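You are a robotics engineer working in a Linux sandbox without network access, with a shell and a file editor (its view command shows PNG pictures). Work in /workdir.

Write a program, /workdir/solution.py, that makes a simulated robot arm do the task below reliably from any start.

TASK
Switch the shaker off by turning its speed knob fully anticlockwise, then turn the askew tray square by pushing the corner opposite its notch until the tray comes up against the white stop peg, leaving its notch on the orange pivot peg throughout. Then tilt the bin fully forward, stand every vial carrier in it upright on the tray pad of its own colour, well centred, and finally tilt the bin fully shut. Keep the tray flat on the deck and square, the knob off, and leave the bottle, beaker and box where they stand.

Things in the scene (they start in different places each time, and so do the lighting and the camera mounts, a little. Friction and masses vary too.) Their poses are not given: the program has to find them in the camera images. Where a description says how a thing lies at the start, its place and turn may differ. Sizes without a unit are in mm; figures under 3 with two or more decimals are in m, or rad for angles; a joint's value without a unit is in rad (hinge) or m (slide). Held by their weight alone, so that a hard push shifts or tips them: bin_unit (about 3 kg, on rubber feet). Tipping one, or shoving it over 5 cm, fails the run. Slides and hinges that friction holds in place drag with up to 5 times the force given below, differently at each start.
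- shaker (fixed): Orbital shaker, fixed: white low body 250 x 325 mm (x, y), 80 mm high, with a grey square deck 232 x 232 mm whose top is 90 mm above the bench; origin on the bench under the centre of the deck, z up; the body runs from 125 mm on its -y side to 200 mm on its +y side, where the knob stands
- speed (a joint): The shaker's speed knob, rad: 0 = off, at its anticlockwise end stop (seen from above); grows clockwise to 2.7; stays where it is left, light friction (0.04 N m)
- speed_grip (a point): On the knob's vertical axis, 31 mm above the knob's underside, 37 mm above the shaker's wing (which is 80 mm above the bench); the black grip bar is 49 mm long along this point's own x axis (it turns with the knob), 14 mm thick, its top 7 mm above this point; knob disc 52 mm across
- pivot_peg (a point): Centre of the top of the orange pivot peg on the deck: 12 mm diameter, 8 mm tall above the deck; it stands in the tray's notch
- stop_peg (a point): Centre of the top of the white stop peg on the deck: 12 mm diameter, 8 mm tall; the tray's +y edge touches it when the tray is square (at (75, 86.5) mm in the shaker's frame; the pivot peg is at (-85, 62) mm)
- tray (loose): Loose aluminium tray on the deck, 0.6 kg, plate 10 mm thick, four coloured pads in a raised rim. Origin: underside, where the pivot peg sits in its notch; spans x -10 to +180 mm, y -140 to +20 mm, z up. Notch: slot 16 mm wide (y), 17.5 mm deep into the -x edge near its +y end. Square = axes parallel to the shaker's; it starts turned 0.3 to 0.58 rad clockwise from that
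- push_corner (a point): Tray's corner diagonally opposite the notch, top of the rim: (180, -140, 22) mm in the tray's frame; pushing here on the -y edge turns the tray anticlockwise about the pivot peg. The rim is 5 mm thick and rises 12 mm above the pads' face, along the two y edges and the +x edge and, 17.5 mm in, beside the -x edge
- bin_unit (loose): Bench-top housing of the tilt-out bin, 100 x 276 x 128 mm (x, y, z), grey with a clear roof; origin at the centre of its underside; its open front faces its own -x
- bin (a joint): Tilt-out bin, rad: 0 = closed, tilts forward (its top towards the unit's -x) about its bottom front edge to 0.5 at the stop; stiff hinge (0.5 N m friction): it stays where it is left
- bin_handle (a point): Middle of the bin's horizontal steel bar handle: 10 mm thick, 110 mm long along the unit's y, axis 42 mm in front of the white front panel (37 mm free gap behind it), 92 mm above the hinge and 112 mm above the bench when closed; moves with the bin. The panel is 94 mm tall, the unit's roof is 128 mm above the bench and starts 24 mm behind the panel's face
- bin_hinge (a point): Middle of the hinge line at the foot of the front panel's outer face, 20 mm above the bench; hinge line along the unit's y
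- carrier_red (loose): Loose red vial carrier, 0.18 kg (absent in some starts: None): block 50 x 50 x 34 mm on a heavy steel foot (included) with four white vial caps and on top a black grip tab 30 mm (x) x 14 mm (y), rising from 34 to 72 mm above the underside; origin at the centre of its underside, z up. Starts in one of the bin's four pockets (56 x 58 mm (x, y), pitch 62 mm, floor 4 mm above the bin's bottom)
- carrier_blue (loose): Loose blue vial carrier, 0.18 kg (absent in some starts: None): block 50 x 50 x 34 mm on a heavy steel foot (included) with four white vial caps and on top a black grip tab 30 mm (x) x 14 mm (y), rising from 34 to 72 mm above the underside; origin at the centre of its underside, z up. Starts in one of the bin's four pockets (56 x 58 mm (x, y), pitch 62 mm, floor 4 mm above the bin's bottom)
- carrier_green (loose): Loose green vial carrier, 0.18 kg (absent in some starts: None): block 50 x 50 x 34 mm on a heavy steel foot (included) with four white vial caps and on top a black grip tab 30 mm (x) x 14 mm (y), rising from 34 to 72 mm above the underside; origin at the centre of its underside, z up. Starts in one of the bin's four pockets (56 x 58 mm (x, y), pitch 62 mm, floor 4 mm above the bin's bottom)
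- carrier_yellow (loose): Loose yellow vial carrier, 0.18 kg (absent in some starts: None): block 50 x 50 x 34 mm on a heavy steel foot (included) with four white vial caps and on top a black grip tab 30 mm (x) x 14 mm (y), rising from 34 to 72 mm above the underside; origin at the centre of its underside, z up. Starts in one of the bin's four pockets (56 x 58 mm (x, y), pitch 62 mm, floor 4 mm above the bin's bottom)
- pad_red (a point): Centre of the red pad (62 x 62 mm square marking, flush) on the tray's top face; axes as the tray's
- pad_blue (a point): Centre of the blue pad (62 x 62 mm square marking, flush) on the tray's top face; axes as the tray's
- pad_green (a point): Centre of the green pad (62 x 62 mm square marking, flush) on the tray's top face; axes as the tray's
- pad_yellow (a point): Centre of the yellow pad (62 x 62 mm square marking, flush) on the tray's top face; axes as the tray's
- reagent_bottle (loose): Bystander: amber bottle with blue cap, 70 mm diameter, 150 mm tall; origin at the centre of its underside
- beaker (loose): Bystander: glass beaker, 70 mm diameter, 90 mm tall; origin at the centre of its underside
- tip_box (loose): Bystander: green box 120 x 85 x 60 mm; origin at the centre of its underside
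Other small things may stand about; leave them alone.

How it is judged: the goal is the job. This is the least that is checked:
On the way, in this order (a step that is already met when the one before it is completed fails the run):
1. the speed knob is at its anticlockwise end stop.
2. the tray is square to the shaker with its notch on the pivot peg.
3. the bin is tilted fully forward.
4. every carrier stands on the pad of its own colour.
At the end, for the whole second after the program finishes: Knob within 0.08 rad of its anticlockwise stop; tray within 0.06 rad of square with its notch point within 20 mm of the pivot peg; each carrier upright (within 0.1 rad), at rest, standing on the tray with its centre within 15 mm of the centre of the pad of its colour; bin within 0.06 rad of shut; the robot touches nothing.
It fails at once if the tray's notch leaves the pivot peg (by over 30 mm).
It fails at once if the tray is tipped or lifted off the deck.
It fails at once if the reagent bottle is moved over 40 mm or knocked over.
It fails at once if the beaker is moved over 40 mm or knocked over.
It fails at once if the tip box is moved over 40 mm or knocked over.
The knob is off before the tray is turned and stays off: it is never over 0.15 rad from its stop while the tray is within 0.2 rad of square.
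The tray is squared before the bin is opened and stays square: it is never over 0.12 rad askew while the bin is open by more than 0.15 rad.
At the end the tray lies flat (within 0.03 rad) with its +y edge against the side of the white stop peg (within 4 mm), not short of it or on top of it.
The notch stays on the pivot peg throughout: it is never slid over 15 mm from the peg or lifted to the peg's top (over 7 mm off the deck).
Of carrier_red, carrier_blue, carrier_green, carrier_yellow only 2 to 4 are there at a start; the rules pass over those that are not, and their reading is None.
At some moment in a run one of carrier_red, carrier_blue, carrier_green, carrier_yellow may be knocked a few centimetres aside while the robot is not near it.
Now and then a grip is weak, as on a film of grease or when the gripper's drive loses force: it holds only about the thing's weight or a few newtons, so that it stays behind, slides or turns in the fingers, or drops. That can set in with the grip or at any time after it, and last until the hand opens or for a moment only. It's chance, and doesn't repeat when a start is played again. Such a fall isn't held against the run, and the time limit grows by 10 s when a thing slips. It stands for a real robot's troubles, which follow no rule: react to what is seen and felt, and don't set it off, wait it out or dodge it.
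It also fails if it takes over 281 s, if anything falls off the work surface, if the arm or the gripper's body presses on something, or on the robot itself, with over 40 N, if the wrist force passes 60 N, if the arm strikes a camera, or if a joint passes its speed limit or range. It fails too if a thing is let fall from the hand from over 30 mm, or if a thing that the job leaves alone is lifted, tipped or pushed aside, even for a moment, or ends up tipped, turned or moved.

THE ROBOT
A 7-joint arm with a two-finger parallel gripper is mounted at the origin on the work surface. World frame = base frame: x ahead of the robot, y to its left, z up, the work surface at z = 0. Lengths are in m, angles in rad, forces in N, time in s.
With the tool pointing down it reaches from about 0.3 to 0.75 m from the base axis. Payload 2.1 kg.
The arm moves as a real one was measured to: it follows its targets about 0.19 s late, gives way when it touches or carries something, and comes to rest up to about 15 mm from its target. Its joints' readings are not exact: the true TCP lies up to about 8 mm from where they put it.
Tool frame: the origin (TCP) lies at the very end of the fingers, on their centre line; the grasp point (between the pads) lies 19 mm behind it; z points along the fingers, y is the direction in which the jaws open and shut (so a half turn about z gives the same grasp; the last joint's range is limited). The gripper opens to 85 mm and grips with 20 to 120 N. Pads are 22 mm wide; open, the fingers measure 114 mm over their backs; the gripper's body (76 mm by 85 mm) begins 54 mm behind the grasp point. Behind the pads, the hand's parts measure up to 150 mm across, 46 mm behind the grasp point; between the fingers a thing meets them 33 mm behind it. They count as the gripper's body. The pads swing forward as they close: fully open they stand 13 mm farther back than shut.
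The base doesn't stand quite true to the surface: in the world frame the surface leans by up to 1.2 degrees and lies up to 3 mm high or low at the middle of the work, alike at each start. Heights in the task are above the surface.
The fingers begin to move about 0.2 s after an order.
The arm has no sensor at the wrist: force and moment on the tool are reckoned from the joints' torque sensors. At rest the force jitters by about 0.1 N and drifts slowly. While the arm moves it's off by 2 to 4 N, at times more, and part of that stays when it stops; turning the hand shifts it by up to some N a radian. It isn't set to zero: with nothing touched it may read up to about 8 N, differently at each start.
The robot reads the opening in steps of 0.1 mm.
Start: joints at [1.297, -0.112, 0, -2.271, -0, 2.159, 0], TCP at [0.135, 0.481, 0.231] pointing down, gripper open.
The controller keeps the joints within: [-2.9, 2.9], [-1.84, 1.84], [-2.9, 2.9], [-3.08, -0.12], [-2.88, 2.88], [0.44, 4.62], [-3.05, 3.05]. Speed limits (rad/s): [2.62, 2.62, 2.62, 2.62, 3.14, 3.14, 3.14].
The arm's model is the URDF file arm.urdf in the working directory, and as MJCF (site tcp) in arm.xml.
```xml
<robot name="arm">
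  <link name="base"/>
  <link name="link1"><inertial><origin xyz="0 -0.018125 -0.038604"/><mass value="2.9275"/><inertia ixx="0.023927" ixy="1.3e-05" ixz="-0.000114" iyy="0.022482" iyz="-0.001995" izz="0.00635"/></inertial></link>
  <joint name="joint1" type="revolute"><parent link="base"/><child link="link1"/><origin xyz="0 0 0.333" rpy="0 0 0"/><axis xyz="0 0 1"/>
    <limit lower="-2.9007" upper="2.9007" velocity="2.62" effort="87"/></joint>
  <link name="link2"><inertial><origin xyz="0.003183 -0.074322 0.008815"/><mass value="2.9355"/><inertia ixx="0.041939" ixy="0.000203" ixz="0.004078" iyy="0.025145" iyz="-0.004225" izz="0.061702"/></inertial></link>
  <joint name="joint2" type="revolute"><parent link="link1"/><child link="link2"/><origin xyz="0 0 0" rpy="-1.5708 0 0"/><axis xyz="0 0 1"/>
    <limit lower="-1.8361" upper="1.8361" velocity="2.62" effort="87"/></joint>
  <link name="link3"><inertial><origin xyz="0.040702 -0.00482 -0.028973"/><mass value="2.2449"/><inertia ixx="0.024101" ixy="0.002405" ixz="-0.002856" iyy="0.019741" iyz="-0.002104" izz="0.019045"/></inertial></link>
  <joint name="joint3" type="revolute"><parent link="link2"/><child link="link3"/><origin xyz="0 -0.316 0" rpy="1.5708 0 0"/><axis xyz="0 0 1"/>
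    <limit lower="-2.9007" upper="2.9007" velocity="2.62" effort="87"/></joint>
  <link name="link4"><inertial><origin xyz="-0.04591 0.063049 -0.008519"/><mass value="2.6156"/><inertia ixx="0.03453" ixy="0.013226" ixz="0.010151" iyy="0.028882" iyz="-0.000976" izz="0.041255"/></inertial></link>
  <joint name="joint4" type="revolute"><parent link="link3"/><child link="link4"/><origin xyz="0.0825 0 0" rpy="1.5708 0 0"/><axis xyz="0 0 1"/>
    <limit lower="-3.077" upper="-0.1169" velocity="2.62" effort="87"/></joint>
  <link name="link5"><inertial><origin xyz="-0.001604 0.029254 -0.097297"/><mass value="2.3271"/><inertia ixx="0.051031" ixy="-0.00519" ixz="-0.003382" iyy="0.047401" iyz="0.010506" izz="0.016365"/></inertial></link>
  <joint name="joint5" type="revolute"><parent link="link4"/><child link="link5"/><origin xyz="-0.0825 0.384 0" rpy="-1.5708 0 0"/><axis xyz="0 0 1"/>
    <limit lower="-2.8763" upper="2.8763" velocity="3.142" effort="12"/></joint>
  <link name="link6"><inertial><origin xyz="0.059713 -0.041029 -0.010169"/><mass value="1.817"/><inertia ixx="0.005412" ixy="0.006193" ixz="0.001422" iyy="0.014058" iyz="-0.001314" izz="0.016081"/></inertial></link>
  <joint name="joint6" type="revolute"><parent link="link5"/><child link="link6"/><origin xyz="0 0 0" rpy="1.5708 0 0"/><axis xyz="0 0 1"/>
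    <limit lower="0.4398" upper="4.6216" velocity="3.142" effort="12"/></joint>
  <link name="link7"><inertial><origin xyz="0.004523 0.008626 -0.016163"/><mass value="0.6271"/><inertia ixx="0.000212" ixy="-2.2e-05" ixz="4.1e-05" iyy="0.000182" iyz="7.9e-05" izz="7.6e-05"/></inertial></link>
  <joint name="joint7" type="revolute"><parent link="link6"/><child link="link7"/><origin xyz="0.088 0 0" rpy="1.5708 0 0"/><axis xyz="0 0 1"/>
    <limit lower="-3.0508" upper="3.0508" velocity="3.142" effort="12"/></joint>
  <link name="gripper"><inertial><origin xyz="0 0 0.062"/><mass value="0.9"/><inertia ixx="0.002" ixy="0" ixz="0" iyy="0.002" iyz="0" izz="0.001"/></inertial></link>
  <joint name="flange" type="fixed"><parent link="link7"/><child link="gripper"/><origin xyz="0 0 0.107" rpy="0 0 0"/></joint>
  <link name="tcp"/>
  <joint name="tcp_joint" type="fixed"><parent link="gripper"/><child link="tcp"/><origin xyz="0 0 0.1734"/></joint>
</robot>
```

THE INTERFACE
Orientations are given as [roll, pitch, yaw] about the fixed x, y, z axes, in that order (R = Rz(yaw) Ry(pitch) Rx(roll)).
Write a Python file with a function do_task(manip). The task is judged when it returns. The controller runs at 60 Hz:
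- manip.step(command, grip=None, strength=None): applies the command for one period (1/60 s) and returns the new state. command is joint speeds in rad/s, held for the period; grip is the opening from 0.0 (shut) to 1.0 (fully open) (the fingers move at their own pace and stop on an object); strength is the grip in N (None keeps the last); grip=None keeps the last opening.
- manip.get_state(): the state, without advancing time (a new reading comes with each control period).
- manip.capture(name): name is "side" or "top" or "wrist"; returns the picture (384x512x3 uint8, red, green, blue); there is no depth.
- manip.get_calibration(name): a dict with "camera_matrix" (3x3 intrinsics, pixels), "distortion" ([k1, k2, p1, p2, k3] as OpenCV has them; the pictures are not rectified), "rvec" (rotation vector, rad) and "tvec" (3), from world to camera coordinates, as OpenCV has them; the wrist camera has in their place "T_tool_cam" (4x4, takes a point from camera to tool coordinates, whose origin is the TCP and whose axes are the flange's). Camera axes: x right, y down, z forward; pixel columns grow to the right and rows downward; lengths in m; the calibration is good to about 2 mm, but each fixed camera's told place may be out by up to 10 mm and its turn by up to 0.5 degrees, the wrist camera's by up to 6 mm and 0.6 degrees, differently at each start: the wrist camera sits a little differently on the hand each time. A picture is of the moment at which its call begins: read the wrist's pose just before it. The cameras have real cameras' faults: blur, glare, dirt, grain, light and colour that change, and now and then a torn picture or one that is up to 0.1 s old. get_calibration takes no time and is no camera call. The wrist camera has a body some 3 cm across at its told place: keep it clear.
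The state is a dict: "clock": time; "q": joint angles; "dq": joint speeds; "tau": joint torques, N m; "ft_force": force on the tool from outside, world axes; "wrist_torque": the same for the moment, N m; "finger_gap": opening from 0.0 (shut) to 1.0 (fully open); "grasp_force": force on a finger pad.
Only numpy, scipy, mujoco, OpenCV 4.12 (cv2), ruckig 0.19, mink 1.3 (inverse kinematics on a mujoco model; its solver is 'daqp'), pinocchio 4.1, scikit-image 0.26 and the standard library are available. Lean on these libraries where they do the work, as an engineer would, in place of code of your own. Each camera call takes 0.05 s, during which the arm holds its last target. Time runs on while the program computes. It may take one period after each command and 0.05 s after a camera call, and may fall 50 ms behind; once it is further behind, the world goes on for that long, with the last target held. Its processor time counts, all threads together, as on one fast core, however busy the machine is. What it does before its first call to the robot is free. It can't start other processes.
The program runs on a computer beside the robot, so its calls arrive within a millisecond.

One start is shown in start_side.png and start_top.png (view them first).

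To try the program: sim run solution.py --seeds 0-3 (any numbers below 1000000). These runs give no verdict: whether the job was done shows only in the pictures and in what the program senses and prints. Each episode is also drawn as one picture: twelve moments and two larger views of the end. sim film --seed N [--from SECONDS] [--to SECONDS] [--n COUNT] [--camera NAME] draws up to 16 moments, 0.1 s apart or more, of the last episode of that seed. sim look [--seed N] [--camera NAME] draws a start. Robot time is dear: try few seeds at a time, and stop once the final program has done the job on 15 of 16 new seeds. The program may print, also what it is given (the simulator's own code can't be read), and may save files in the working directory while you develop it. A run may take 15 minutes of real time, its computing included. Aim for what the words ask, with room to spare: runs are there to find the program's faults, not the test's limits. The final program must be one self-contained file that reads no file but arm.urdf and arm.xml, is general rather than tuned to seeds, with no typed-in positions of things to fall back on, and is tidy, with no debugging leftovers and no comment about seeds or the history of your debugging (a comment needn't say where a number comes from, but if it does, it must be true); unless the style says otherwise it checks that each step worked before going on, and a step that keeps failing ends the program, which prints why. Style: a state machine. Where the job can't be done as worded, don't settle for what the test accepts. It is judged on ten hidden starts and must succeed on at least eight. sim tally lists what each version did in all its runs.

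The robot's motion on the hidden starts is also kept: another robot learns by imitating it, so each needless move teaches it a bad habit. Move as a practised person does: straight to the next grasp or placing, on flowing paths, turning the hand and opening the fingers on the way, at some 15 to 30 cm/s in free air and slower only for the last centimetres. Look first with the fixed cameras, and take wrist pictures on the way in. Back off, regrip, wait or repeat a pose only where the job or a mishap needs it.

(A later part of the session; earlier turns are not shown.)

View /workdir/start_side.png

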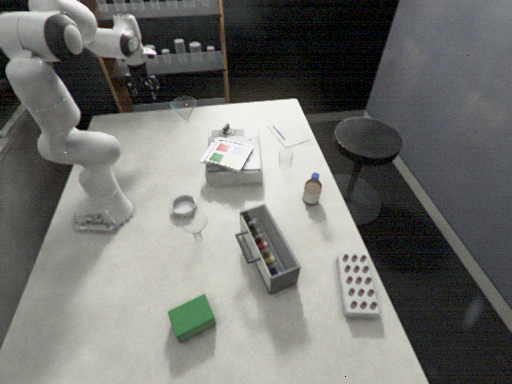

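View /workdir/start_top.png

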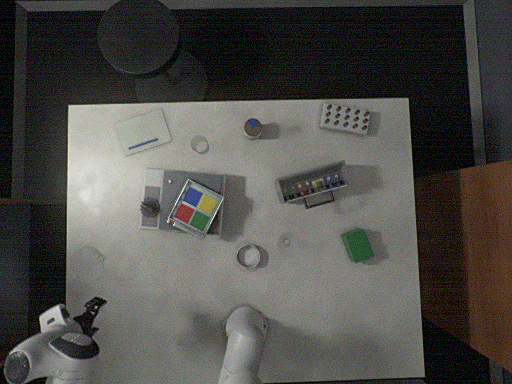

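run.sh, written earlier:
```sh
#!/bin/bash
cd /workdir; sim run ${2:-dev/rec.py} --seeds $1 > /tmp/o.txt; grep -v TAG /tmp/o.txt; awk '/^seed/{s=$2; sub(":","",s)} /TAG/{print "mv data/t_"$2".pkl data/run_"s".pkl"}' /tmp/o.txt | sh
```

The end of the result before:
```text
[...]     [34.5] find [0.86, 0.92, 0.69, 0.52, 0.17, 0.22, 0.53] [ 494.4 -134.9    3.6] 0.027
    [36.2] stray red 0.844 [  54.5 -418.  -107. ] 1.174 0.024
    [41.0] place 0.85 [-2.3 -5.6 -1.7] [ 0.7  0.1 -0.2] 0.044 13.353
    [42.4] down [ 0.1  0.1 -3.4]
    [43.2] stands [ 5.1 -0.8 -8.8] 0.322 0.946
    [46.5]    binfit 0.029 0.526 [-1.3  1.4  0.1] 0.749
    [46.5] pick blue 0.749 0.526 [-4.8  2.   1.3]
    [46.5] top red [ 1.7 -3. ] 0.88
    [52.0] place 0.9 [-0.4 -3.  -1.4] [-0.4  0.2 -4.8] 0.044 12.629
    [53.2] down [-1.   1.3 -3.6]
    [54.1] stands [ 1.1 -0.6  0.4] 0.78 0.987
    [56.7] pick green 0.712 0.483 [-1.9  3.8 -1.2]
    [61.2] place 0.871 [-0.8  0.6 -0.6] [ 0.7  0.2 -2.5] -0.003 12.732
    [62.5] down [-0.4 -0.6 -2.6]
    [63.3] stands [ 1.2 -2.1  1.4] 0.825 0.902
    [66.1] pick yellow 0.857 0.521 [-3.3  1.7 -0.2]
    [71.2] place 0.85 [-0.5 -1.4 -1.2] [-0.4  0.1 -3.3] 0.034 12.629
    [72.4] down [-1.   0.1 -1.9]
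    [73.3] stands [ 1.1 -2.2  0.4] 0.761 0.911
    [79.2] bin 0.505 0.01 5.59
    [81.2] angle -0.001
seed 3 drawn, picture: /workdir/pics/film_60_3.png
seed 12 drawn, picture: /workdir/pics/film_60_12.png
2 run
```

```bash
cd /workdir && python -c "
import sys; sys.path.insert(0,'dev')
from show import *
lim=np.array([2.62]*4+[3.14]*3)
for s in (12,13,3,7):
  L=load(s)['log']; r=np.array([abs(l['dq'])/lim for l in L]); i=r.max(1).argmax(); print(s,L[i]['clock'],r[i],L[i]['q'],L[i]['where'])
  g=[(round(l['clock'],2),round(l['grasp_force'])) for l in L if ('carry' in l['where'] or 'take/run' in l['where'] or 'set_down/run' in l['where']) and l['grasp_force']<45 and 12<85*l['finger_gap']<15]; print(g[::4])
"; python dev/lg.py 12 27.7 33 12 | cut -c1-150
```

```text
12 31.8333 [0.757 0.048 0.819 0.209 0.402 0.266 0.341] [ 0.232  0.017 -0.431 -2.465  0.159  2.764 -0.24 ] find/look_down_on/run/step
[(22.52, 26), (23.83, 0), (39.82, 31), (39.88, 30), (39.95, 30), (40.02, 30), (40.08, 30), (40.15, 30), (40.22, 30), (40.28, 30), (40.35, 30), (40.42, 30), (40.48, 30), (40.55, 30), (40.62, 30), (40.68, 30), (40.75, 30), (40.82, 30), (40.88, 30), (41.05, 30), (41.12, 30), (41.18, 30), (41.25, 30), (41.32, 30), (41.38, 30), (41.45, 30), (41.52, 30), (41.58, 30), (41.65, 30), (41.72, 30), (42.08, 30), (42.15, 30), (42.22, 30), (42.28, 30), (42.35, 30)]
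13 40.7 [0.025 0.02  0.012 0.023 0.016 0.009 0.624] [ 0.473  0.351 -0.013 -1.734 -0.026  2.089  1.534] carry/run/step
[(21.44, 4), (21.51, 3), (21.57, 1), (35.56, 0), (48.73, 0), (50.87, 0)]
3 4.5083 [0.001 0.    0.    0.    0.    0.    0.556] [ 0.681  0.281  0.005 -2.085  0.001  2.371 -1.05 ] turn_knob/run/step
[(23.18, 3)]
7 4.6917 [0.    0.    0.001 0.    0.    0.002 0.556] [ 0.684  0.452  0.006 -1.816  0.003  2.277 -0.893] turn_knob/run/step
[(21.51, 1), (26.22, 6), (26.28, 3)]
27.95 [651.4 125.5 281.5] y-0.09 v  1 lag [-0.   0.4 -1.5] F [ 1.3  5.2 -1. ] tz0.33 push0.0 gap30.0 gf0 pick_stray/run/step
28.15 [650.7 122.4 280.6] y-0.09 v 69 lag [-1.5 -1.6 -1.8] F [ 1.1  6.7 -0.4] tz0.34 push0.0 gap30.0 gf0 pick_stray/run/step
28.35 [639.8  94.5 272.7] y-0.10 v232 lag [-4.2 -0.3 -0. ] F [ 2.7  6.2 -0.3] tz0.11 push0.0 gap30.0 gf0 pick_stray/run/step
28.55 [614.   47.3 261.5] y-0.11 v289 lag [-1.7  1.1  0.8] F [ 2.3  6.3 -0.4] tz0.19 push0.0 gap30.0 gf0 pick_stray/run/step
28.75 [587.5   0.7 251.1] y-0.12 v267 lag [ 0.5 -1.1 -0. ] F [ 1.9  6.  -0.8] tz0.19 push0.0 gap30.0 gf0 pick_stray/run/step
28.95 [563.  -47.4 239.7] y-0.13 v286 lag [ 0.4 -2.4  0. ] F [ 2.1  6.  -0.5] tz0.19 push0.0 gap30.0 gf0 pick_stray/run/step
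29.15 [539.  -96.7 228.2] y-0.14 v253 lag [ 0.6 -0.8  0.7] F [ 1.9  5.4 -0.5] tz0.21 push0.0 gap30.0 gf0 pick_stray/approach/run/step
29.35 [ 523.  -127.5  220.5] y-0.15 v112 lag [ 0.2 -0.7  0.3] F [ 1.7  5.2 -0.8] tz0.32 push0.0 gap30.0 gf0 pick_stray/approach/run/step
29.55 [ 512.  -136.   211.2] y-0.15 v 93 lag [-0.9  0.2 -1.3] F [ 2.3  5.5 -0.4] tz0.22 push0.0 gap30.0 gf0 pick_stray/approach/run/step
29.75 [ 494.6 -135.4  192.7] y-0.15 v151 lag [ 1.2  0.  -0.7] F [ 2.7  5.1 -0.3] tz-0.08 push0.0 gap30.0 gf0 pick_stray/approach/run/step
29.95 [ 476. -136.  171.] y-0.15 v129 lag [3.2 1.5 1.3] F [ 1.9  5.  -0.7] tz-0.14 push0.0 gap30.0 gf0 pick_stray/approach/run/step
30.15 [ 461.3 -134.1  152.2] y-0.15 v105 lag [1.9 0.6 1.7] F [ 1.8  5.3 -1.2] tz-0.33 push0.0 gap30.0 gf0 pick_stray/approach/run/step
30.35 [ 452.8 -132.6  141.9] y-0.15 v 30 lag [ 1.5 -0.5  1.4] F [ 1.3  5.3 -1.5] tz-0.39 push0.0 gap30.0 gf0 ick_stray/approach/wait/step
30.85 [ 462.5 -132.4  126.3] y-0.14 v 26 lag [ 0.5 -1.1 -4.4] F [ 1.   5.8 -0.5] tz-0.28 push0.0 gap30.0 gf0 pick_stray/sight/wait/step
31.15 [ 476.  -125.   127.1] y-0.12 v 81 lag [ -6.3  -7.  -16.4] F [ 1.5  5.4 -0.2] tz-0.38 push0.0 gap30.0 gf0 find/look_down_on/run/step
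31.35 [ 475.8 -127.3  112. ] y-0.15 v116 lag [-0.1 -9.1  3.8] F [ 0.9  6.6 -1.6] tz-0.36 push0.0 gap30.0 gf0 find/look_down_on/run/step
31.55 [ 515.  -146.8  130. ] y-0.13 v246 lag [-20.7  22.3 -18. ] F [ 0.7  2.5 -1.2] tz-0.21 push0.0 gap30.0 gf0 find/look_down_on/run/step
31.75 [ 534.  -116.3  139.6] y-0.13 v165 lag [ -8.1 -13.7   8.2] F [ 1.8  3.8 -1.8] tz-0.21 push0.0 gap30.0 gf0 find/look_down_on/run/step
31.95 [557.1 -97.8 174.5] y-0.08 v285 lag [  4.1 -41.9   8.9] F [ 0.9  5.4 -1. ] tz-0.14 push0.0 gap30.0 gf0 find/look_down_on/run/step
32.15 [ 586.7 -124.7  212. ] y-0.11 v423 lag [  2.9 -24.4  -5.8] F [ 2.4  8.3 -0.4] tz-0.06 push0.0 gap30.0 gf0 find/look_down_on/run/step
32.35 [ 610.3 -169.   227.7] y-0.14 v189 lag [10.8 23.1  1. ] F [ 0.4  1.7 -1.2] tz0.00 push0.0 gap30.0 gf0 find/look_down_on/run/step
32.55 [ 650.7 -140.2  245.8] y-0.11 v267 lag [ 0.7 -5.3  7.8] F [ 2.3  5.3 -2.2] tz0.03 push0.0 gap30.0 gf0 find/look_down_on/run/step
32.75 [ 676.9 -137.9  271.7] y-0.09 v162 lag [ -2.4 -13.5   1.3] F [ 2.1  6.7 -0.8] tz0.25 push0.0 gap30.0 gf0 find/look_down_on/run/step
32.95 [ 682.9 -156.6  283.6] y-0.11 v 42 lag [ 0.8  5.1 -4. ] F [ 1.3  5.5 -1.4] tz0.39 push0.0 gap30.0 gf0 find/look_down_on/run/step
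```

```bash
cd /workdir && cat > /tmp/e.py <<'E'
import sys; sys.path.insert(0,'/workdir/dev')
from ed import *
between('''        bin_frame = tilted(self.hinge, self.bin_angle)
        fits = []''','''            seen = block_hues(pic, carrier)''','''        pockets = [tilted(self.hinge, self.bin_angle) @ pocket for pocket in POCKETS]
        places = [(frame((x, y, z)), 280) for z in np.arange(0, 0.14, 0.025)] + [(pocket, 14) for pocket in pockets]
        fits = []
        for around, reach in places:
            carrier, quality = fit_frame(pic, search_carrier(pic, colour, around, reach), CARRIER[colour],
                                         (5, 5, 12, 0.1, 0.05, 0.05))
''')
rep('''        for number, pocket in enumerate(POCKETS):
            if np.linalg.norm((bin_frame @ pocket - carrier)''','''        for number, pocket in enumerate(pockets):
            if np.linalg.norm((pocket - carrier)''')
rep('''(arm.hand @ self.held)[:3, 3]
        arm.brake()''','''(arm.hand @ self.held)[:3, 3] - 0.2 * arm.velocity[:3]
        arm.brake()''')
rep('''        self.approach(guess @ TAB, 100, 35)''','''        self.approach(frame(guess[:3, 3], yaw_of(guess)) @ TAB, 100, 35)''')
rep('''        if not self.take(carrier, TAB, self''','''        grip = TAB @ at(pitch=carrier[2, 0] / 2)    # if it leans, the hand leans half as much
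        if not self.take(carrier, grip, self''')
rep('least_grip=45','least_grip=70')
save()
E
python /tmp/e.py; cat > dev/weak.py <<'E'
import sys; sys.path.insert(0,'dev'); sys.path.insert(0,'.')
import rec, numpy as np
def do_task(m):
    def patch(S):
        st=S.Arm.step; count={}; 
        def step(a):
            f=sys._getframe(1); n=[]
            while f: n.append(f.f_code.co_name); f=f.f_back
            for key,need,k,o in (('knob',('turn_knob','run'),45,22),('open',('open_bin','swing'),40,9.2),('shut',('shut_bin','swing'),40,9.2)):
                if all(x in n for x in need):
                    count[key]=count.get(key,0)+1
                    if count[key]==k: a.opening=o; S.print('WEAK',key)
            st(a)
        S.Arm.step=step
        bl=S.Job.blocked; once=[1]
        def blocked(j,c):
            if j.arm.carrying and once and j.standing: once.pop(); return True
            return bl(j,c)
        S.Job.blocked=blocked
    rec.do_task(m,patch)
E
dev/run.sh 0,8 dev/weak.py | grep -v "  \[.*\] \[.*\] \["
```

```text
seed 0: ran (47.25 s, 1.35 s of it while the program computed)
  peaks (forces smoothed over 0.04 s; joint_speed as a share of its limit): {'wrist_N': 23.1, 'joint_speed': 0.56}
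  printed:
    [4.1] WEAK knob
    [4.3] knob -1.437 20.806
    [5.3] speed 1.503 0.595
    [5.5] speed 1.508 0.598
    [5.6] speed 1.506 0.565
    [5.8] speed 1.509 0.606
    [5.8] the knob is not off; trying again
    [9.8] knob 0.027 12.732
    [10.8] speed -0.012 0.632
    [14.2] tray -0.014
    [16.2] askew 0.013 0.993
    [18.8] WEAK open
    [19.1] bin 0.0 0.246 7.039
    [19.9] the bin did not come fully forward; trying again
    [23.4] bin 0.245 0.506 5.383
    [25.6] pick blue 0.777 0.555 [-5.3 -0.5  1.8]
    [30.8] place 0.789 [-4.7 -8.8 -3.3] [-6.8 -0.5 -1.6] 0.088 12.215
    [31.8] down [-1.3 -0.1  5.7]
    [32.7] stands [-0.8 -1.2 -0.1] 0.763 1.0
    [34.9] pick green 0.771 0.482 [-1.9  1.  -0.6]
    [38.9] the green pad is not free; trying again
    [40.2] the green carrier cannot be made out in its pocket; trying again
    [41.8] find [0.21, 0.29, 0.32, 0.33, 0.25, 0.11, 0.29, 0, 0, 0] [ 520.1 -152.    69.9] 0.011
    [41.8] toppled 0.0 [ 525.8 -142.1    4. ] 0.0
    [41.8] the green carrier is not to be found; trying again
    [43.0] find [0.26, 0.32, 0.47, 0.46, 0.41, 0.14, 0.47, 0, 0, 0] [ 495.1 -155.2   56.7] 0.006
    [43.0] toppled 0.0 [ 416.6 -128.5    4. ] 0.0
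    [43.0] the green carrier is not to be found; trying again
    [44.6] find [0, 0, 0, 0, 0, 0, 0, 0, 0, 0] [906.9 104.3   0. ] 0.0
    [44.6] toppled 0.0 [ 634.9 -155.7    4. ] 0.0
    [44.6] the green carrier is not to be found; trying again
    [45.8] find [0.21, 0.29, 0.32, 0.3, 0.25, 0.14, 0.3, 0, 0, 0] [ 521.2 -151.4   57. ] 0.01
    [45.8] toppled 0.0 [ 525.8 -142.1    4. ] 0.0
    [45.8] Stopped: the green carrier is not to be found
seed 8: ran (62.78 s, 0.33 s of it while the program computed)
  peaks (forces smoothed over 0.04 s; joint_speed as a share of its limit): {'wrist_N': 25.75, 'joint_speed': 0.51}
  printed:
    [3.9] WEAK knob
    [4.2] knob -0.845 20.806
    [5.1] speed 0.933 0.778
    [5.3] speed 0.933 0.829
    [5.4] speed 0.934 0.781
    [5.6] speed 0.932 0.79
    [5.6] the knob is not off; trying again
    [9.3] knob 0.03 12.732
    [10.3] speed 0.0 0.787
    [14.2] tray -0.003
    [16.5] askew 0.005 1.0
    [19.1] WEAK open
    [19.3] bin 0.0 0.239 7.142
    [20.1] the bin did not come fully forward; trying again
    [23.6] bin 0.237 0.491 5.693
    [25.6] pick red 0.865 0.498 [-2.5  1.4  0.4]
    [27.5] the red carrier slipped from the fingers; trying again
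    [28.3] pick red 0.833 0.496 [-2.7 -2.   0.6]
    [33.1] place 0.944 [ 0.3 -4.8 -2.4] [ 0.1  0.6 -1.9] 0.016 12.732
    [34.4] down [-0.8  0.4 -2.5]
    [35.2] stands [ 1.3 -0.2  0.9] 0.72 0.987
    [37.7] pick green 0.76 0.481 [-1.9  5.5 -0.3]
    [41.7] the green pad is not free; trying again
    [42.6] pick green 0.758 0.472 [-1.5  2.7 -0.7]
    [47.1] place 0.776 [-1.  -0.7 -0.6] [ 0.   0.7 -2. ] 0.004 12.732
    [48.3] down [-0.3 -0.6 -2.8]
    [49.2] stands [ 1.5 -1.6  0.2] 0.684 0.919
    [53.5] WEAK shut
    [53.7] bin 0.476 0.247 7.246
    [55.4] angle 0.238
    [55.4] the bin did not shut; trying again
    [59.0] bin 0.223 -0.018 5.693
    [61.2] angle 0.002
seed 0 drawn, picture: /workdir/pics/film_62_0.png
seed 8 drawn, picture: /workdir/pics/film_62_8.png
2 run
```

```bash
cd /workdir && python -c "
import sys; sys.path.insert(0,'dev')
from show import *
d=load(0); I=[i for i,p in enumerate(d['pics']) if p.name=='wrist']
T=lambda t:min(I,key=lambda i:abs(d['pics'][i].t-t))
grid([shown(d,T(25.5),k=1.25),shown(d,T(30.7),k=1.25),shown(d,T(34.8),k=1.25),show(d['pics'][T(40)],k=1.25),show(d['pics'][T(41.6)],k=1.25),show(d['pics'][T(42.8)],k=1.25)],3)
"; python dev/lg.py 0 25.8 28.4 8 | cut -c1-150;  python dev/lg.py 0 36.8 38.8 6 | cut -c1-150
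```

View /tmp/a.png

```text
25.80 [ 519.3 -333.5  167.4] y0.19 v 65 lag [ 1.6  0.8 -0.7] F [ 5.1  0.7 -2.3] tz-0.24 push0.0 gap30.0 gf0 m_bin/take/close_in/run/step
25.93 [ 518.  -335.5  154.4] y0.19 v143 lag [ 1.2  2.7 -0.8] F [ 5.3  0.3 -2.4] tz-0.27 push0.0 gap30.0 gf0 m_bin/take/close_in/run/step
26.07 [ 516.9 -334.8  131.9] y0.19 v172 lag [2.4 2.1 1.9] F [ 4.7  0.4 -2.9] tz-0.26 push0.0 gap30.0 gf0 m_bin/take/close_in/run/step
26.20 [ 519.7 -332.6  114.5] y0.19 v105 lag [1.9 0.2 4.1] F [ 4.1 -0.5 -4.6] tz-0.27 push0.0 gap30.0 gf0 m_bin/take/close_in/run/step
26.33 [ 525.7 -329.1  103.3] y0.20 v 92 lag [-0.4 -2.7  1.4] F [ 4.2  0.1 -4.5] tz-0.24 push0.0 gap30.0 gf0 m_bin/take/close_in/run/step
26.47 [ 529.9 -328.2   92.2] y0.20 v 86 lag [-1.5 -3.4 -1.3] F [ 4.7 -0.3 -3.7] tz-0.28 push0.0 gap30.0 gf0 m_bin/take/close_in/run/step
26.60 [ 530.4 -329.7   84.3] y0.20 v 31 lag [-0.4 -1.7 -0.6] F [ 4.6  0.1 -4.6] tz-0.25 push0.0 gap30.0 gf0 m_bin/take/close_in/run/step
26.73 [ 529.7 -331.2   83.7] y0.19 v  6 lag [ 0.7 -0.  -0.6] F [ 4.4 -0.1 -4.9] tz-0.25 push0.0 gap30.0 gf0 rom_bin/take/grasp/wait/step
26.87 [ 529.7 -331.3   83.7] y0.19 v  1 lag [ 0.7  0.2 -0.7] F [ 4.8 -0.5 -4.8] tz-0.29 push0.0 gap21.6 gf0 rom_bin/take/grasp/wait/step
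27.00 [ 529.8 -331.6   84. ] y0.19 v  2 lag [ 0.6  0.5 -1. ] F [ 4.4  0.2 -4.8] tz-0.26 push0.0 gap12.6 gf60 rom_bin/take/grasp/wait/step
27.13 [ 529.8 -331.6   84. ] y0.19 v  1 lag [ 0.6  0.5 -0.8] F [ 5.1  0.6 -5.6] tz-0.27 push0.0 gap12.6 gf60 pick_from_bin/take/wait/step
27.27 [ 529.1 -333.2   86.5] y0.19 v 40 lag [-1.4  1.1  1.1] F [ 5.8  1.6 -7.4] tz-0.21 push0.0 gap12.6 gf60 pick_from_bin/take/wait/step
27.40 [ 523.9 -334.2   96.6] y0.19 v140 lag [-4.2  0.6  4. ] F [ 6.6  1.5 -7.9] tz-0.25 push0.0 gap12.6 gf60 pick_from_bin/take/run/step
27.53 [ 511.7 -336.5  117.3] y0.19 v208 lag [-4.1  0.7  3.4] F [ 6.3  2.1 -6.5] tz-0.16 push0.0 gap12.6 gf60 pick_from_bin/take/run/step
27.67 [ 498.3 -340.9  141.8] y0.19 v211 lag [-3.2  2.5 -0.7] F [ 6.1  1.  -6.3] tz-0.26 push0.0 gap12.6 gf60 pick_from_bin/take/run/step
27.80 [ 484.9 -343.8  164. ] y0.19 v173 lag [-1.9  3.5 -3.4] F [ 5.4  0.1 -5.2] tz-0.27 push0.0 gap12.9 gf47 carry/run/step
27.93 [ 473.4 -343.3  176.8] y0.19 v 79 lag [ 1.1  1.8 -2.5] F [ 4.1  0.6 -5.3] tz-0.23 push0.0 gap12.2 gf65 carry/run/step
28.07 [ 471.3 -337.9  182.5] y0.19 v 97 lag [1.7 0.8 1.6] F [ 4.1 -0.8 -6.7] tz-0.31 push0.0 gap12.2 gf65 carry/run/step
28.20 [ 476.4 -321.5  196.5] y0.19 v235 lag [-0.6  0.1  4.5] F [ 4.3 -1.2 -8.3] tz-0.31 push0.0 gap12.2 gf65 carry/run/step
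28.33 [ 482.5 -293.5  220.9] y0.17 v316 lag [-2.4 -1.1  1.6] F [ 5.2 -1.1 -6.5] tz-0.35 push0.0 gap12.2 gf65 carry/run/step
36.80 [ 487.5 -148.7  116.3] y0.19 v202 lag [-3.5  0.5  3.8] F [ 5.6  0.3 -7.8] tz-0.28 push0.0 gap12.6 gf59 pick_from_bin/take/run/step
36.90 [ 478.6 -149.4  134.8] y0.19 v205 lag [-3.  -0.2  1.3] F [ 5.9  1.  -7.2] tz-0.28 push0.0 gap12.6 gf59 pick_from_bin/take/run/step
37.00 [ 469.7 -150.5  152.6] y0.20 v195 lag [-2.3 -0.7 -0.8] F [ 5.4  0.6 -7.6] tz-0.27 push0.0 gap12.6 gf59 pick_from_bin/take/run/step
37.15 [ 456.7 -152.5  174.5] y0.20 v133 lag [-0.3 -0.7 -1.8] F [ 5.   0.1 -6.6] tz-0.28 push0.0 gap12.6 gf59 put_back/run/step
37.25 [ 452.3 -153.   182.9] y0.20 v 58 lag [ 0.8 -1.1 -1.8] F [ 4.4 -0.8 -6. ] tz-0.32 push0.0 gap12.6 gf59 put_back/run/step
37.35 [ 452.  -152.8  185. ] y0.20 v 13 lag [ 0.4 -1.6 -1.2] F [ 4.8 -0.8 -6.2] tz-0.30 push0.0 gap12.6 gf59 put_back/close_in/run/step
37.45 [ 451.5 -152.6  182.6] y0.20 v 27 lag [ 1.3 -1.8  1.4] F [ 5.4 -0.4 -6.3] tz-0.33 push0.0 gap12.6 gf59 put_back/close_in/run/step
37.55 [ 454.  -153.2  181.3] y0.19 v 57 lag [ 3.5 -0.6  3.8] F [ 4.4 -0.2 -6.7] tz-0.30 push0.0 gap12.6 gf59 put_back/close_in/run/step
37.65 [ 462.9 -152.6  180.7] y0.19 v106 lag [4.  0.8 3.2] F [ 3.8 -0.6 -6.4] tz-0.25 push0.0 gap12.6 gf59 put_back/close_in/run/step
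37.75 [ 474.  -150.9  175.9] y0.19 v137 lag [3.8 1.3 1.7] F [ 4.2 -0.3 -5.1] tz-0.24 push0.0 gap12.6 gf59 put_back/close_in/run/step
37.85 [ 484.2 -149.3  167.1] y0.20 v128 lag [2.2 1.4 1. ] F [ 5.4  0.7 -5.9] tz-0.23 push0.0 gap12.6 gf59 put_back/close_in/run/step
37.95 [ 487.2 -149.8  165.3] y0.19 v  9 lag [ 2.5  2.3 -5.9] F [-4.4  1.3  8.1] tz-0.03 push0.0 gap12.6 gf61 k/withdraw/release/wait/step
38.05 [ 486.1 -150.5  164.3] y0.19 v  8 lag [ 4.   3.1 -6.5] F [-4.2  2.1 11. ] tz0.02 push0.0 gap12.6 gf62 k/withdraw/release/wait/step
38.15 [ 486.8 -149.5  164.6] y0.19 v 27 lag [ 1.8  2.  -4.8] F [ 1.9  0.1 -0.4] tz-0.19 push0.0 gap21.0 gf0 k/withdraw/release/wait/step
38.25 [ 488.2 -147.   164.7] y0.20 v 23 lag [-1.4 -1.3 -1.6] F [ 5.3 -1.1 -3.5] tz-0.35 push0.0 gap29.9 gf0 put_back/withdraw/run/step
38.35 [ 489.2 -146.4  165.5] y0.20 v 16 lag [-3.5 -2.8  0. ] F [ 6.6  0.  -4.6] tz-0.37 push0.0 gap30.0 gf0 put_back/withdraw/run/step
38.45 [ 489.1 -146.7  169.3] y0.20 v 74 lag [-4.6 -2.5  2. ] F [ 6.3 -0.3 -5.9] tz-0.34 push0.0 gap30.0 gf0 put_back/withdraw/run/step
38.55 [ 486.7 -147.3  181.4] y0.20 v171 lag [-4.6 -2.4  2.9] F [ 5.6  0.7 -6.4] tz-0.27 push0.0 gap30.0 gf0 put_back/withdraw/run/step
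38.65 [ 482.8 -148.7  201.3] y0.20 v227 lag [-3.9 -1.7  1. ] F [ 4.9  1.  -6.5] tz-0.22 push0.0 gap30.0 gf0 put_back/withdraw/run/step
38.75 [ 478.2 -150.   223.8] y0.20 v226 lag [-2.9 -0.8 -2. ] F [ 6.   0.4 -5.3] tz-0.31 push0.0 gap30.0 gf0 put_back/withdraw/run/step
```

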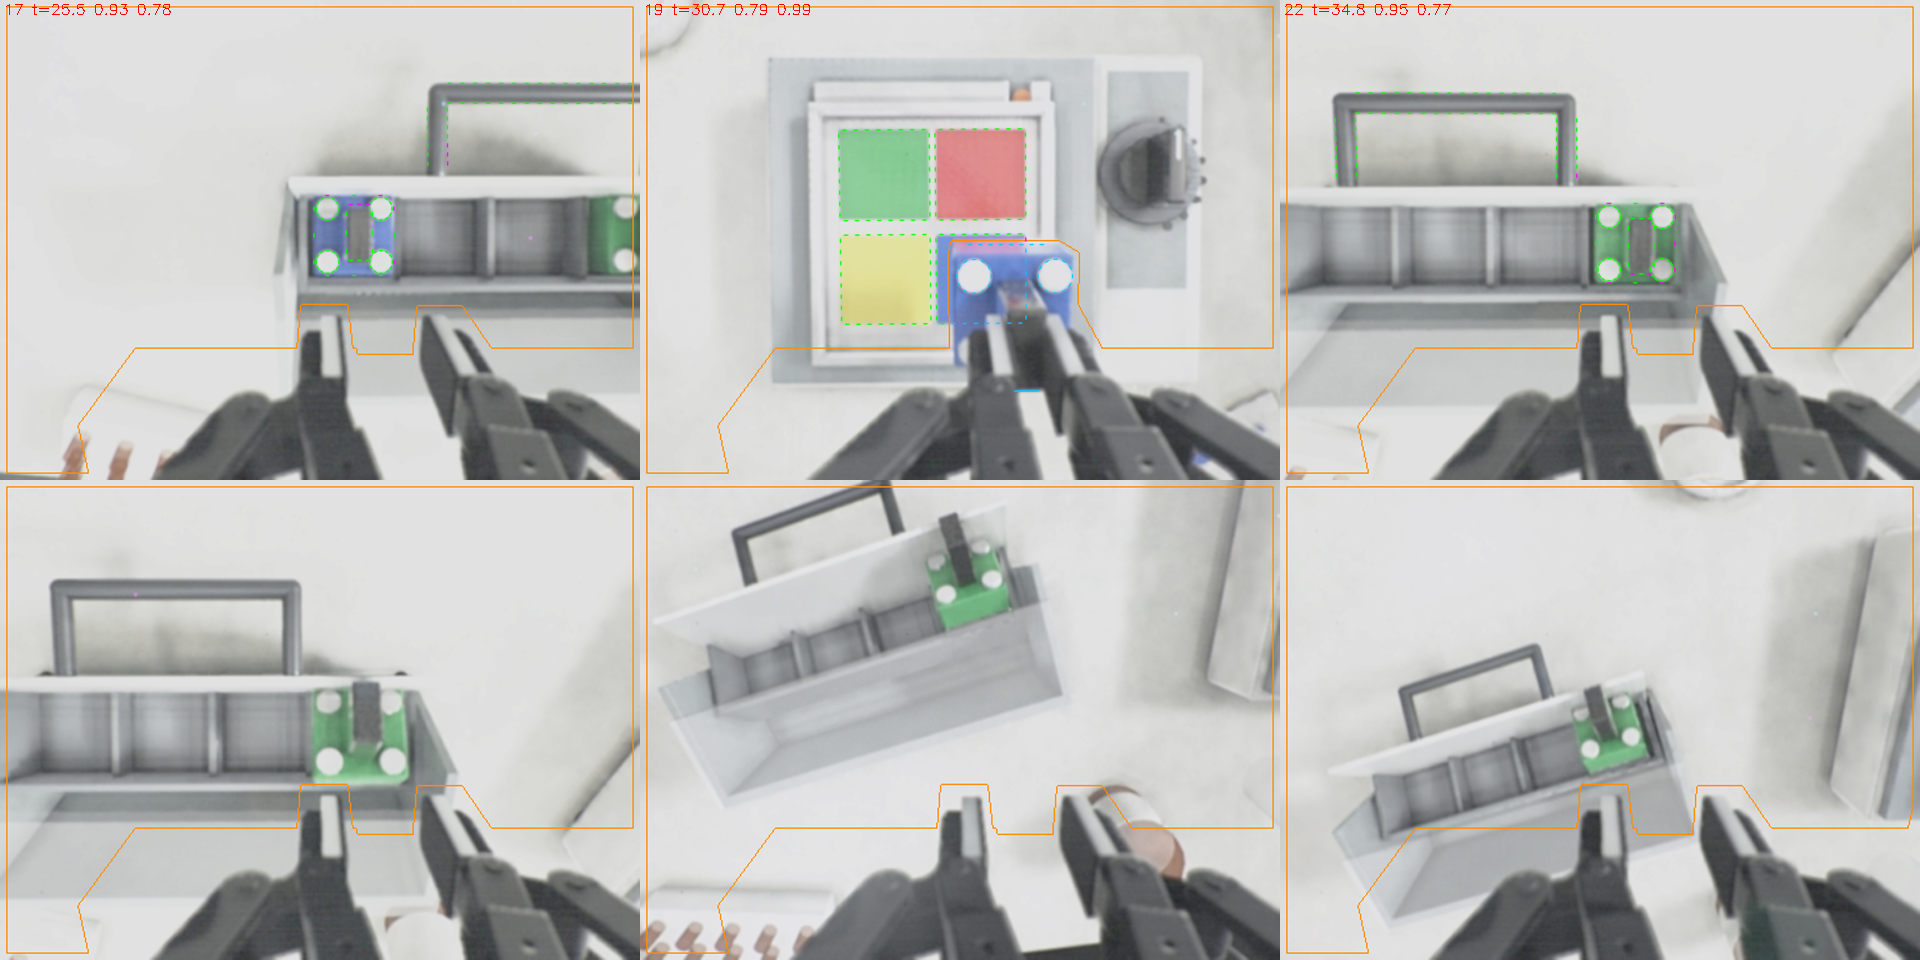

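```bash
cd /workdir && cat > /tmp/e.py <<'E'
import sys; sys.path.insert(0,'/workdir/dev')
from ed import *
between('''    def close_in''','''    def withdraw''','''    def close_in(self, hand):
        """Line the fingers up with `hand` and bring them down to it; False if they run into something."""
        self.arm.go(hand @ frame((np.linalg.inv(hand) @ self.arm.goal)[2, 3] * UP), 0.25)
        self.arm.run(0.55)
        return self.descend(hand)

    def descend(self, hand):
        arm, rest = self.arm, self.arm.force.copy()
        arm.go(hand, 0.11)
        bumped = arm.run(0.05, until=lambda: (arm.force - rest) @ hand[:3, 2] > 12)
        if bumped:
            arm.relax()
        return not bumped

''')
rep('''        self.close_in(carrier @ at(x=1.5)''','''        self.descend(carrier @ at(x=1.5)''')
rep('''        places = [(frame((x, y, z)), 280) for z in np.arange(0, 0.14, 0.025)] + [(pocket, 14) for pocket in pockets]
''','''        places = [(frame((x, y, z)), 280) for z in np.arange(0, 0.14, 0.025)]
        places += [(pocket @ seat, 30) for pocket in pockets for seat in (np.eye(4), ON_POCKET_RIM)]
''')
rep('(5, 5, 12, 0.1, 0.05, 0.05))','(5, 5, 12, 0.1, 0.1, 0.1))')
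rep('''POCKETS = [at(32, y, 4) for y in (93, 31, -31, -93)]
''','''POCKETS = [at(32, y, 4) for y in (93, 31, -31, -93)]
ON_POCKET_RIM = at(10, 0, 35, pitch=-0.25)     # about how a carrier sits that falls and misses its pocket
''')
rep('''        grip = TAB @ at(pitch=carrier[2, 0] / 2)    # if it leans, the hand leans half as much
''','''        lean = np.arcsin(carrier[2, 0])
        grip = TAB @ at(pitch=lean - np.clip(lean / 2, -0.2, 0.2))      # the hand leans only part of the way
''')
between('''            _, quality, hinge, angle = self.measure_bin(pic)
            carrier, seen''','''        self.arm.opening = 30
        self.approach(pocket''','''            post, quality, hinge, angle = self.measure_bin(pic)
            if angle < BIN_OPEN - 0.06 and not self.handled:
                return post, quality, False
            guess = tilted(hinge, angle) @ POCKETS[number] @ at(z=36, pitch=angle - BIN_OPEN) @ at(z=-36)
            carrier, seen = fit_frame(pic, guess, CARRIER[colour], (3, 4, 1, 0.04, 0.01, 0.01), search=15)
            return carrier, min(quality, seen), True

''')
between('''        if not seen or self.in_bin().get''','''        self.watch_tray()
        if self.blocked''','''        if seen and not seen[2]:
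            return self.retry(self.open_bin, "the bin did not come fully forward")
        if not seen or self.in_bin().get(colour) != number:
            if not seen and colour in self.in_bin() or colour in self.handled:
                self.lost[colour] = pocket[:3, 3]
            return self.retry(self.choose, f"the {colour} carrier cannot be made out in its pocket")
        carrier = seen[0]
        print('pick', colour, seen[1], (np.linalg.inv(pocket) @ carrier)[:3, 3] * 1000)
''')
save()
E
python /tmp/e.py; python -c "
import sys; sys.path.insert(0,'dev')
from show import *
d=load(0); j=d['job']
for p in d['pics'][-4:]:
  pk=tilted(j['hinge'],.5)@POCKETS[0]
  c,q=fit_frame(p,search_carrier(p,'green',pk@ON_POCKET_RIM,30),CARRIER['green'],(5,5,12,.1,.1,.1)); r=np.linalg.inv(pk)@c; print(q,r[:3,3]*1e3,r[0,2],r[1,2],block_hues(p,c))
for s in (1,2,3,7,9,10,11,12,13,14,15):
  d=load(s); j=d['job']; P=[p for p in d['pics'] if p.name=='top']; T=j['tray_from_top']; p=P[-1]
  if p.t<40: continue
  for c in j['standing'].values(): hide_carrier(p,T@c if np.linalg.norm(c[:3,3])<.3 else T@np.linalg.inv(j['tray'])@c)
  F,q=fit_flat(p,T,PADS); r=np.linalg.inv(T)@F; print(s,len(j['standing']),round(q,2),round(yaw_of(r),3),r[:2,3]*1e3)
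"
```

```text
0.46351590927214126 [38.875 -9.441 44.214] -0.262366472995455 0.02587608996689204 [-0.596 -0.462  0.462 -0.131]
0.726775805866061 [ 6.691 -6.761 30.644] -0.2791529444938846 0.0007194833839733688 [-0.488 -0.398  0.398 -0.089]
0.0 [-19.067 -30.     27.578] -0.24740395925452285 -8.907315150083444e-18 None
0.43271084698442475 [38.482 -9.586 43.483] -0.2646525940962378 0.029211538796119704 [-0.556 -0.424  0.424 -0.131]
1 3 1.0 0.009 [-0.467 -1.552]
2 3 0.95 0.002 [ 0.259 -0.027]
3 3 0.95 0.006 [ 0.009 -1.394]
7 4 0.98 0.0 [0.384 1.11 ]
9 3 0.89 0.006 [-0.373 -1.186]
10 3 0.93 0.007 [-0.098 -1.217]
11 2 0.92 0.0 [0.193 0.053]
12 4 0.95 0.003 [0.065 0.28 ]
13 4 0.91 -0.016 [0.58  1.146]
14 4 0.97 0.003 [ 0.255 -0.423]
15 2 1.0 -0.011 [ 3.179 -1.004]
```

```bash
cd /workdir && python -c "
import sys; sys.path.insert(0,'dev')
from show import *
for s in (0,1,2,3,7,8,9,10,11,12,13,14,15):
  d=load(s); L=[l for l in d['log'] if 'push_tray/swing' in l['where']]
  P=np.array([l['hand'][:2,3] for l in L]); u=P[40]-P[0]; u/=np.linalg.norm(u); x=(P-P[0])@u*1e3; lag=np.array([l['lag'][:2]@u*1e3 for l in L]); F=np.array([(l['ft_force']-L[0]['ft_force'])[:2]@u for l in L]); v=np.array([l['vel'][:2]@u for l in L])*1e3
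  i=np.argmin(np.diff(F[:45],1)[3:]+np.diff(F[:46],1)[4:])+3
  print(s,'contact at %.1f mm'%x[i],'F mid %.1f end %.1f'%(np.median(F[45:-25]),F[-3:].mean()), 'lag end %.1f'%lag[-1],'vz0 %.0f lagz %.1f'%(L[0]['vel'][2]*1e3,L[20]['lag'][2]*1e3))
"; sed -n '/def push_tray/,/def post_hand/p' solution.py
```

```text
0 contact at 13.1 mm F mid -1.9 end -7.2 lag end 5.5 vz0 -24 lagz -1.8
1 contact at 34.3 mm F mid 0.5 end -0.8 lag end 4.6 vz0 -26 lagz -1.7
2 contact at 31.3 mm F mid -1.9 end -3.8 lag end 2.9 vz0 -24 lagz -1.6
3 contact at 49.3 mm F mid -1.2 end -4.4 lag end 4.1 vz0 -25 lagz -1.7
7 contact at 9.5 mm F mid -0.7 end -4.8 lag end 6.5 vz0 -23 lagz -1.9
8 contact at 51.0 mm F mid -0.1 end -4.2 lag end 5.4 vz0 -25 lagz -1.8
9 contact at 40.5 mm F mid 0.2 end -5.4 lag end 5.5 vz0 -22 lagz -1.7
10 contact at 1.0 mm F mid -1.1 end -5.4 lag end 5.4 vz0 -25 lagz -1.9
11 contact at 9.7 mm F mid -0.5 end -1.8 lag end 3.4 vz0 -24 lagz -1.6
12 contact at 29.0 mm F mid -1.2 end -3.8 lag end 5.9 vz0 -24 lagz -1.7
13 contact at 13.1 mm F mid -1.4 end -6.2 lag end 6.0 vz0 -22 lagz -1.9
14 contact at 11.3 mm F mid -1.1 end -5.8 lag end 5.7 vz0 -22 lagz -1.7
15 contact at 9.4 mm F mid -2.5 end -4.1 lag end 5.0 vz0 -23 lagz -1.9
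    def push_tray(self):
        arm = self.arm
        square = self.shaker @ PIVOT

        def pushing(angle):
            # The fingers creep towards the pivot, so that their friction keeps the notch on its peg.
            return square @ frame(yaw=angle) @ at(162 - 14 * angle, -153, 8, yaw=np.pi / 2)

        def angle_now():
            x, y = (np.linalg.inv(square) @ arm.hand)[:2, 3]
            return np.arctan2(y, x) + np.arcsin(0.153 / np.hypot(x, y))

        arm.opening, arm.strength = 0, 80
        start = yaw_of(np.linalg.inv(square) @ self.tray) - 0.07
        arm.go(pushing(start) @ at(z=65))
        arm.run(0.45)
        arm.go(pushing(start), 0.15)
        arm.run(0.1)
        print('tray', arm.swing(pushing, angle_now, start, 0.0, 0.17, 0.08, give=0.005))
        arm.go(arm.goal @ at(x=-8), 0.1)
        arm.wait(0.15)
        arm.yielding = False
        arm.go(arm.goal @ at(z=85), 0.25)
        arm.run(0.45)
        return self.check_tray

    def check_tray(self):
        """Look with the top camera once the arm is clear of the tray, on its way to the bin."""
        arm = self.arm
        arm.opening = 34
        arm.go(self.post_hand(0) @ at(z=110))
        arm.run(0.35)
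        pic = self.top.shoot()
        shaker, _ = fit_flat(pic, self.shaker, SHAKER)
        trays = [shaker @ PIVOT @ frame(yaw=angle) for angle in np.arange(-0.6, 0.05, 0.04)]
        self.tray_from_top, quality = fit_flat(pic, best_of(pic, lambda T: moved(T, PADS), trays, 1.0), PADS)
        if quality < 0.5:
            return self.retry(self.check_tray, "the top camera does not show the tray")
        askew = yaw_of(np.linalg.inv(shaker) @ self.tray_from_top)
        print('askew', askew, quality)
        if abs(askew) > 0.035:
            self.tray = self.shaker @ PIVOT @ frame(yaw=askew)
            return self.retry(self.push_tray, "the tray is not square")
        self.tray = self.shaker @ PIVOT
        return self.open_bin

    # -------------------------------------------------------------- bin

    def post_hand(self, angle):
```

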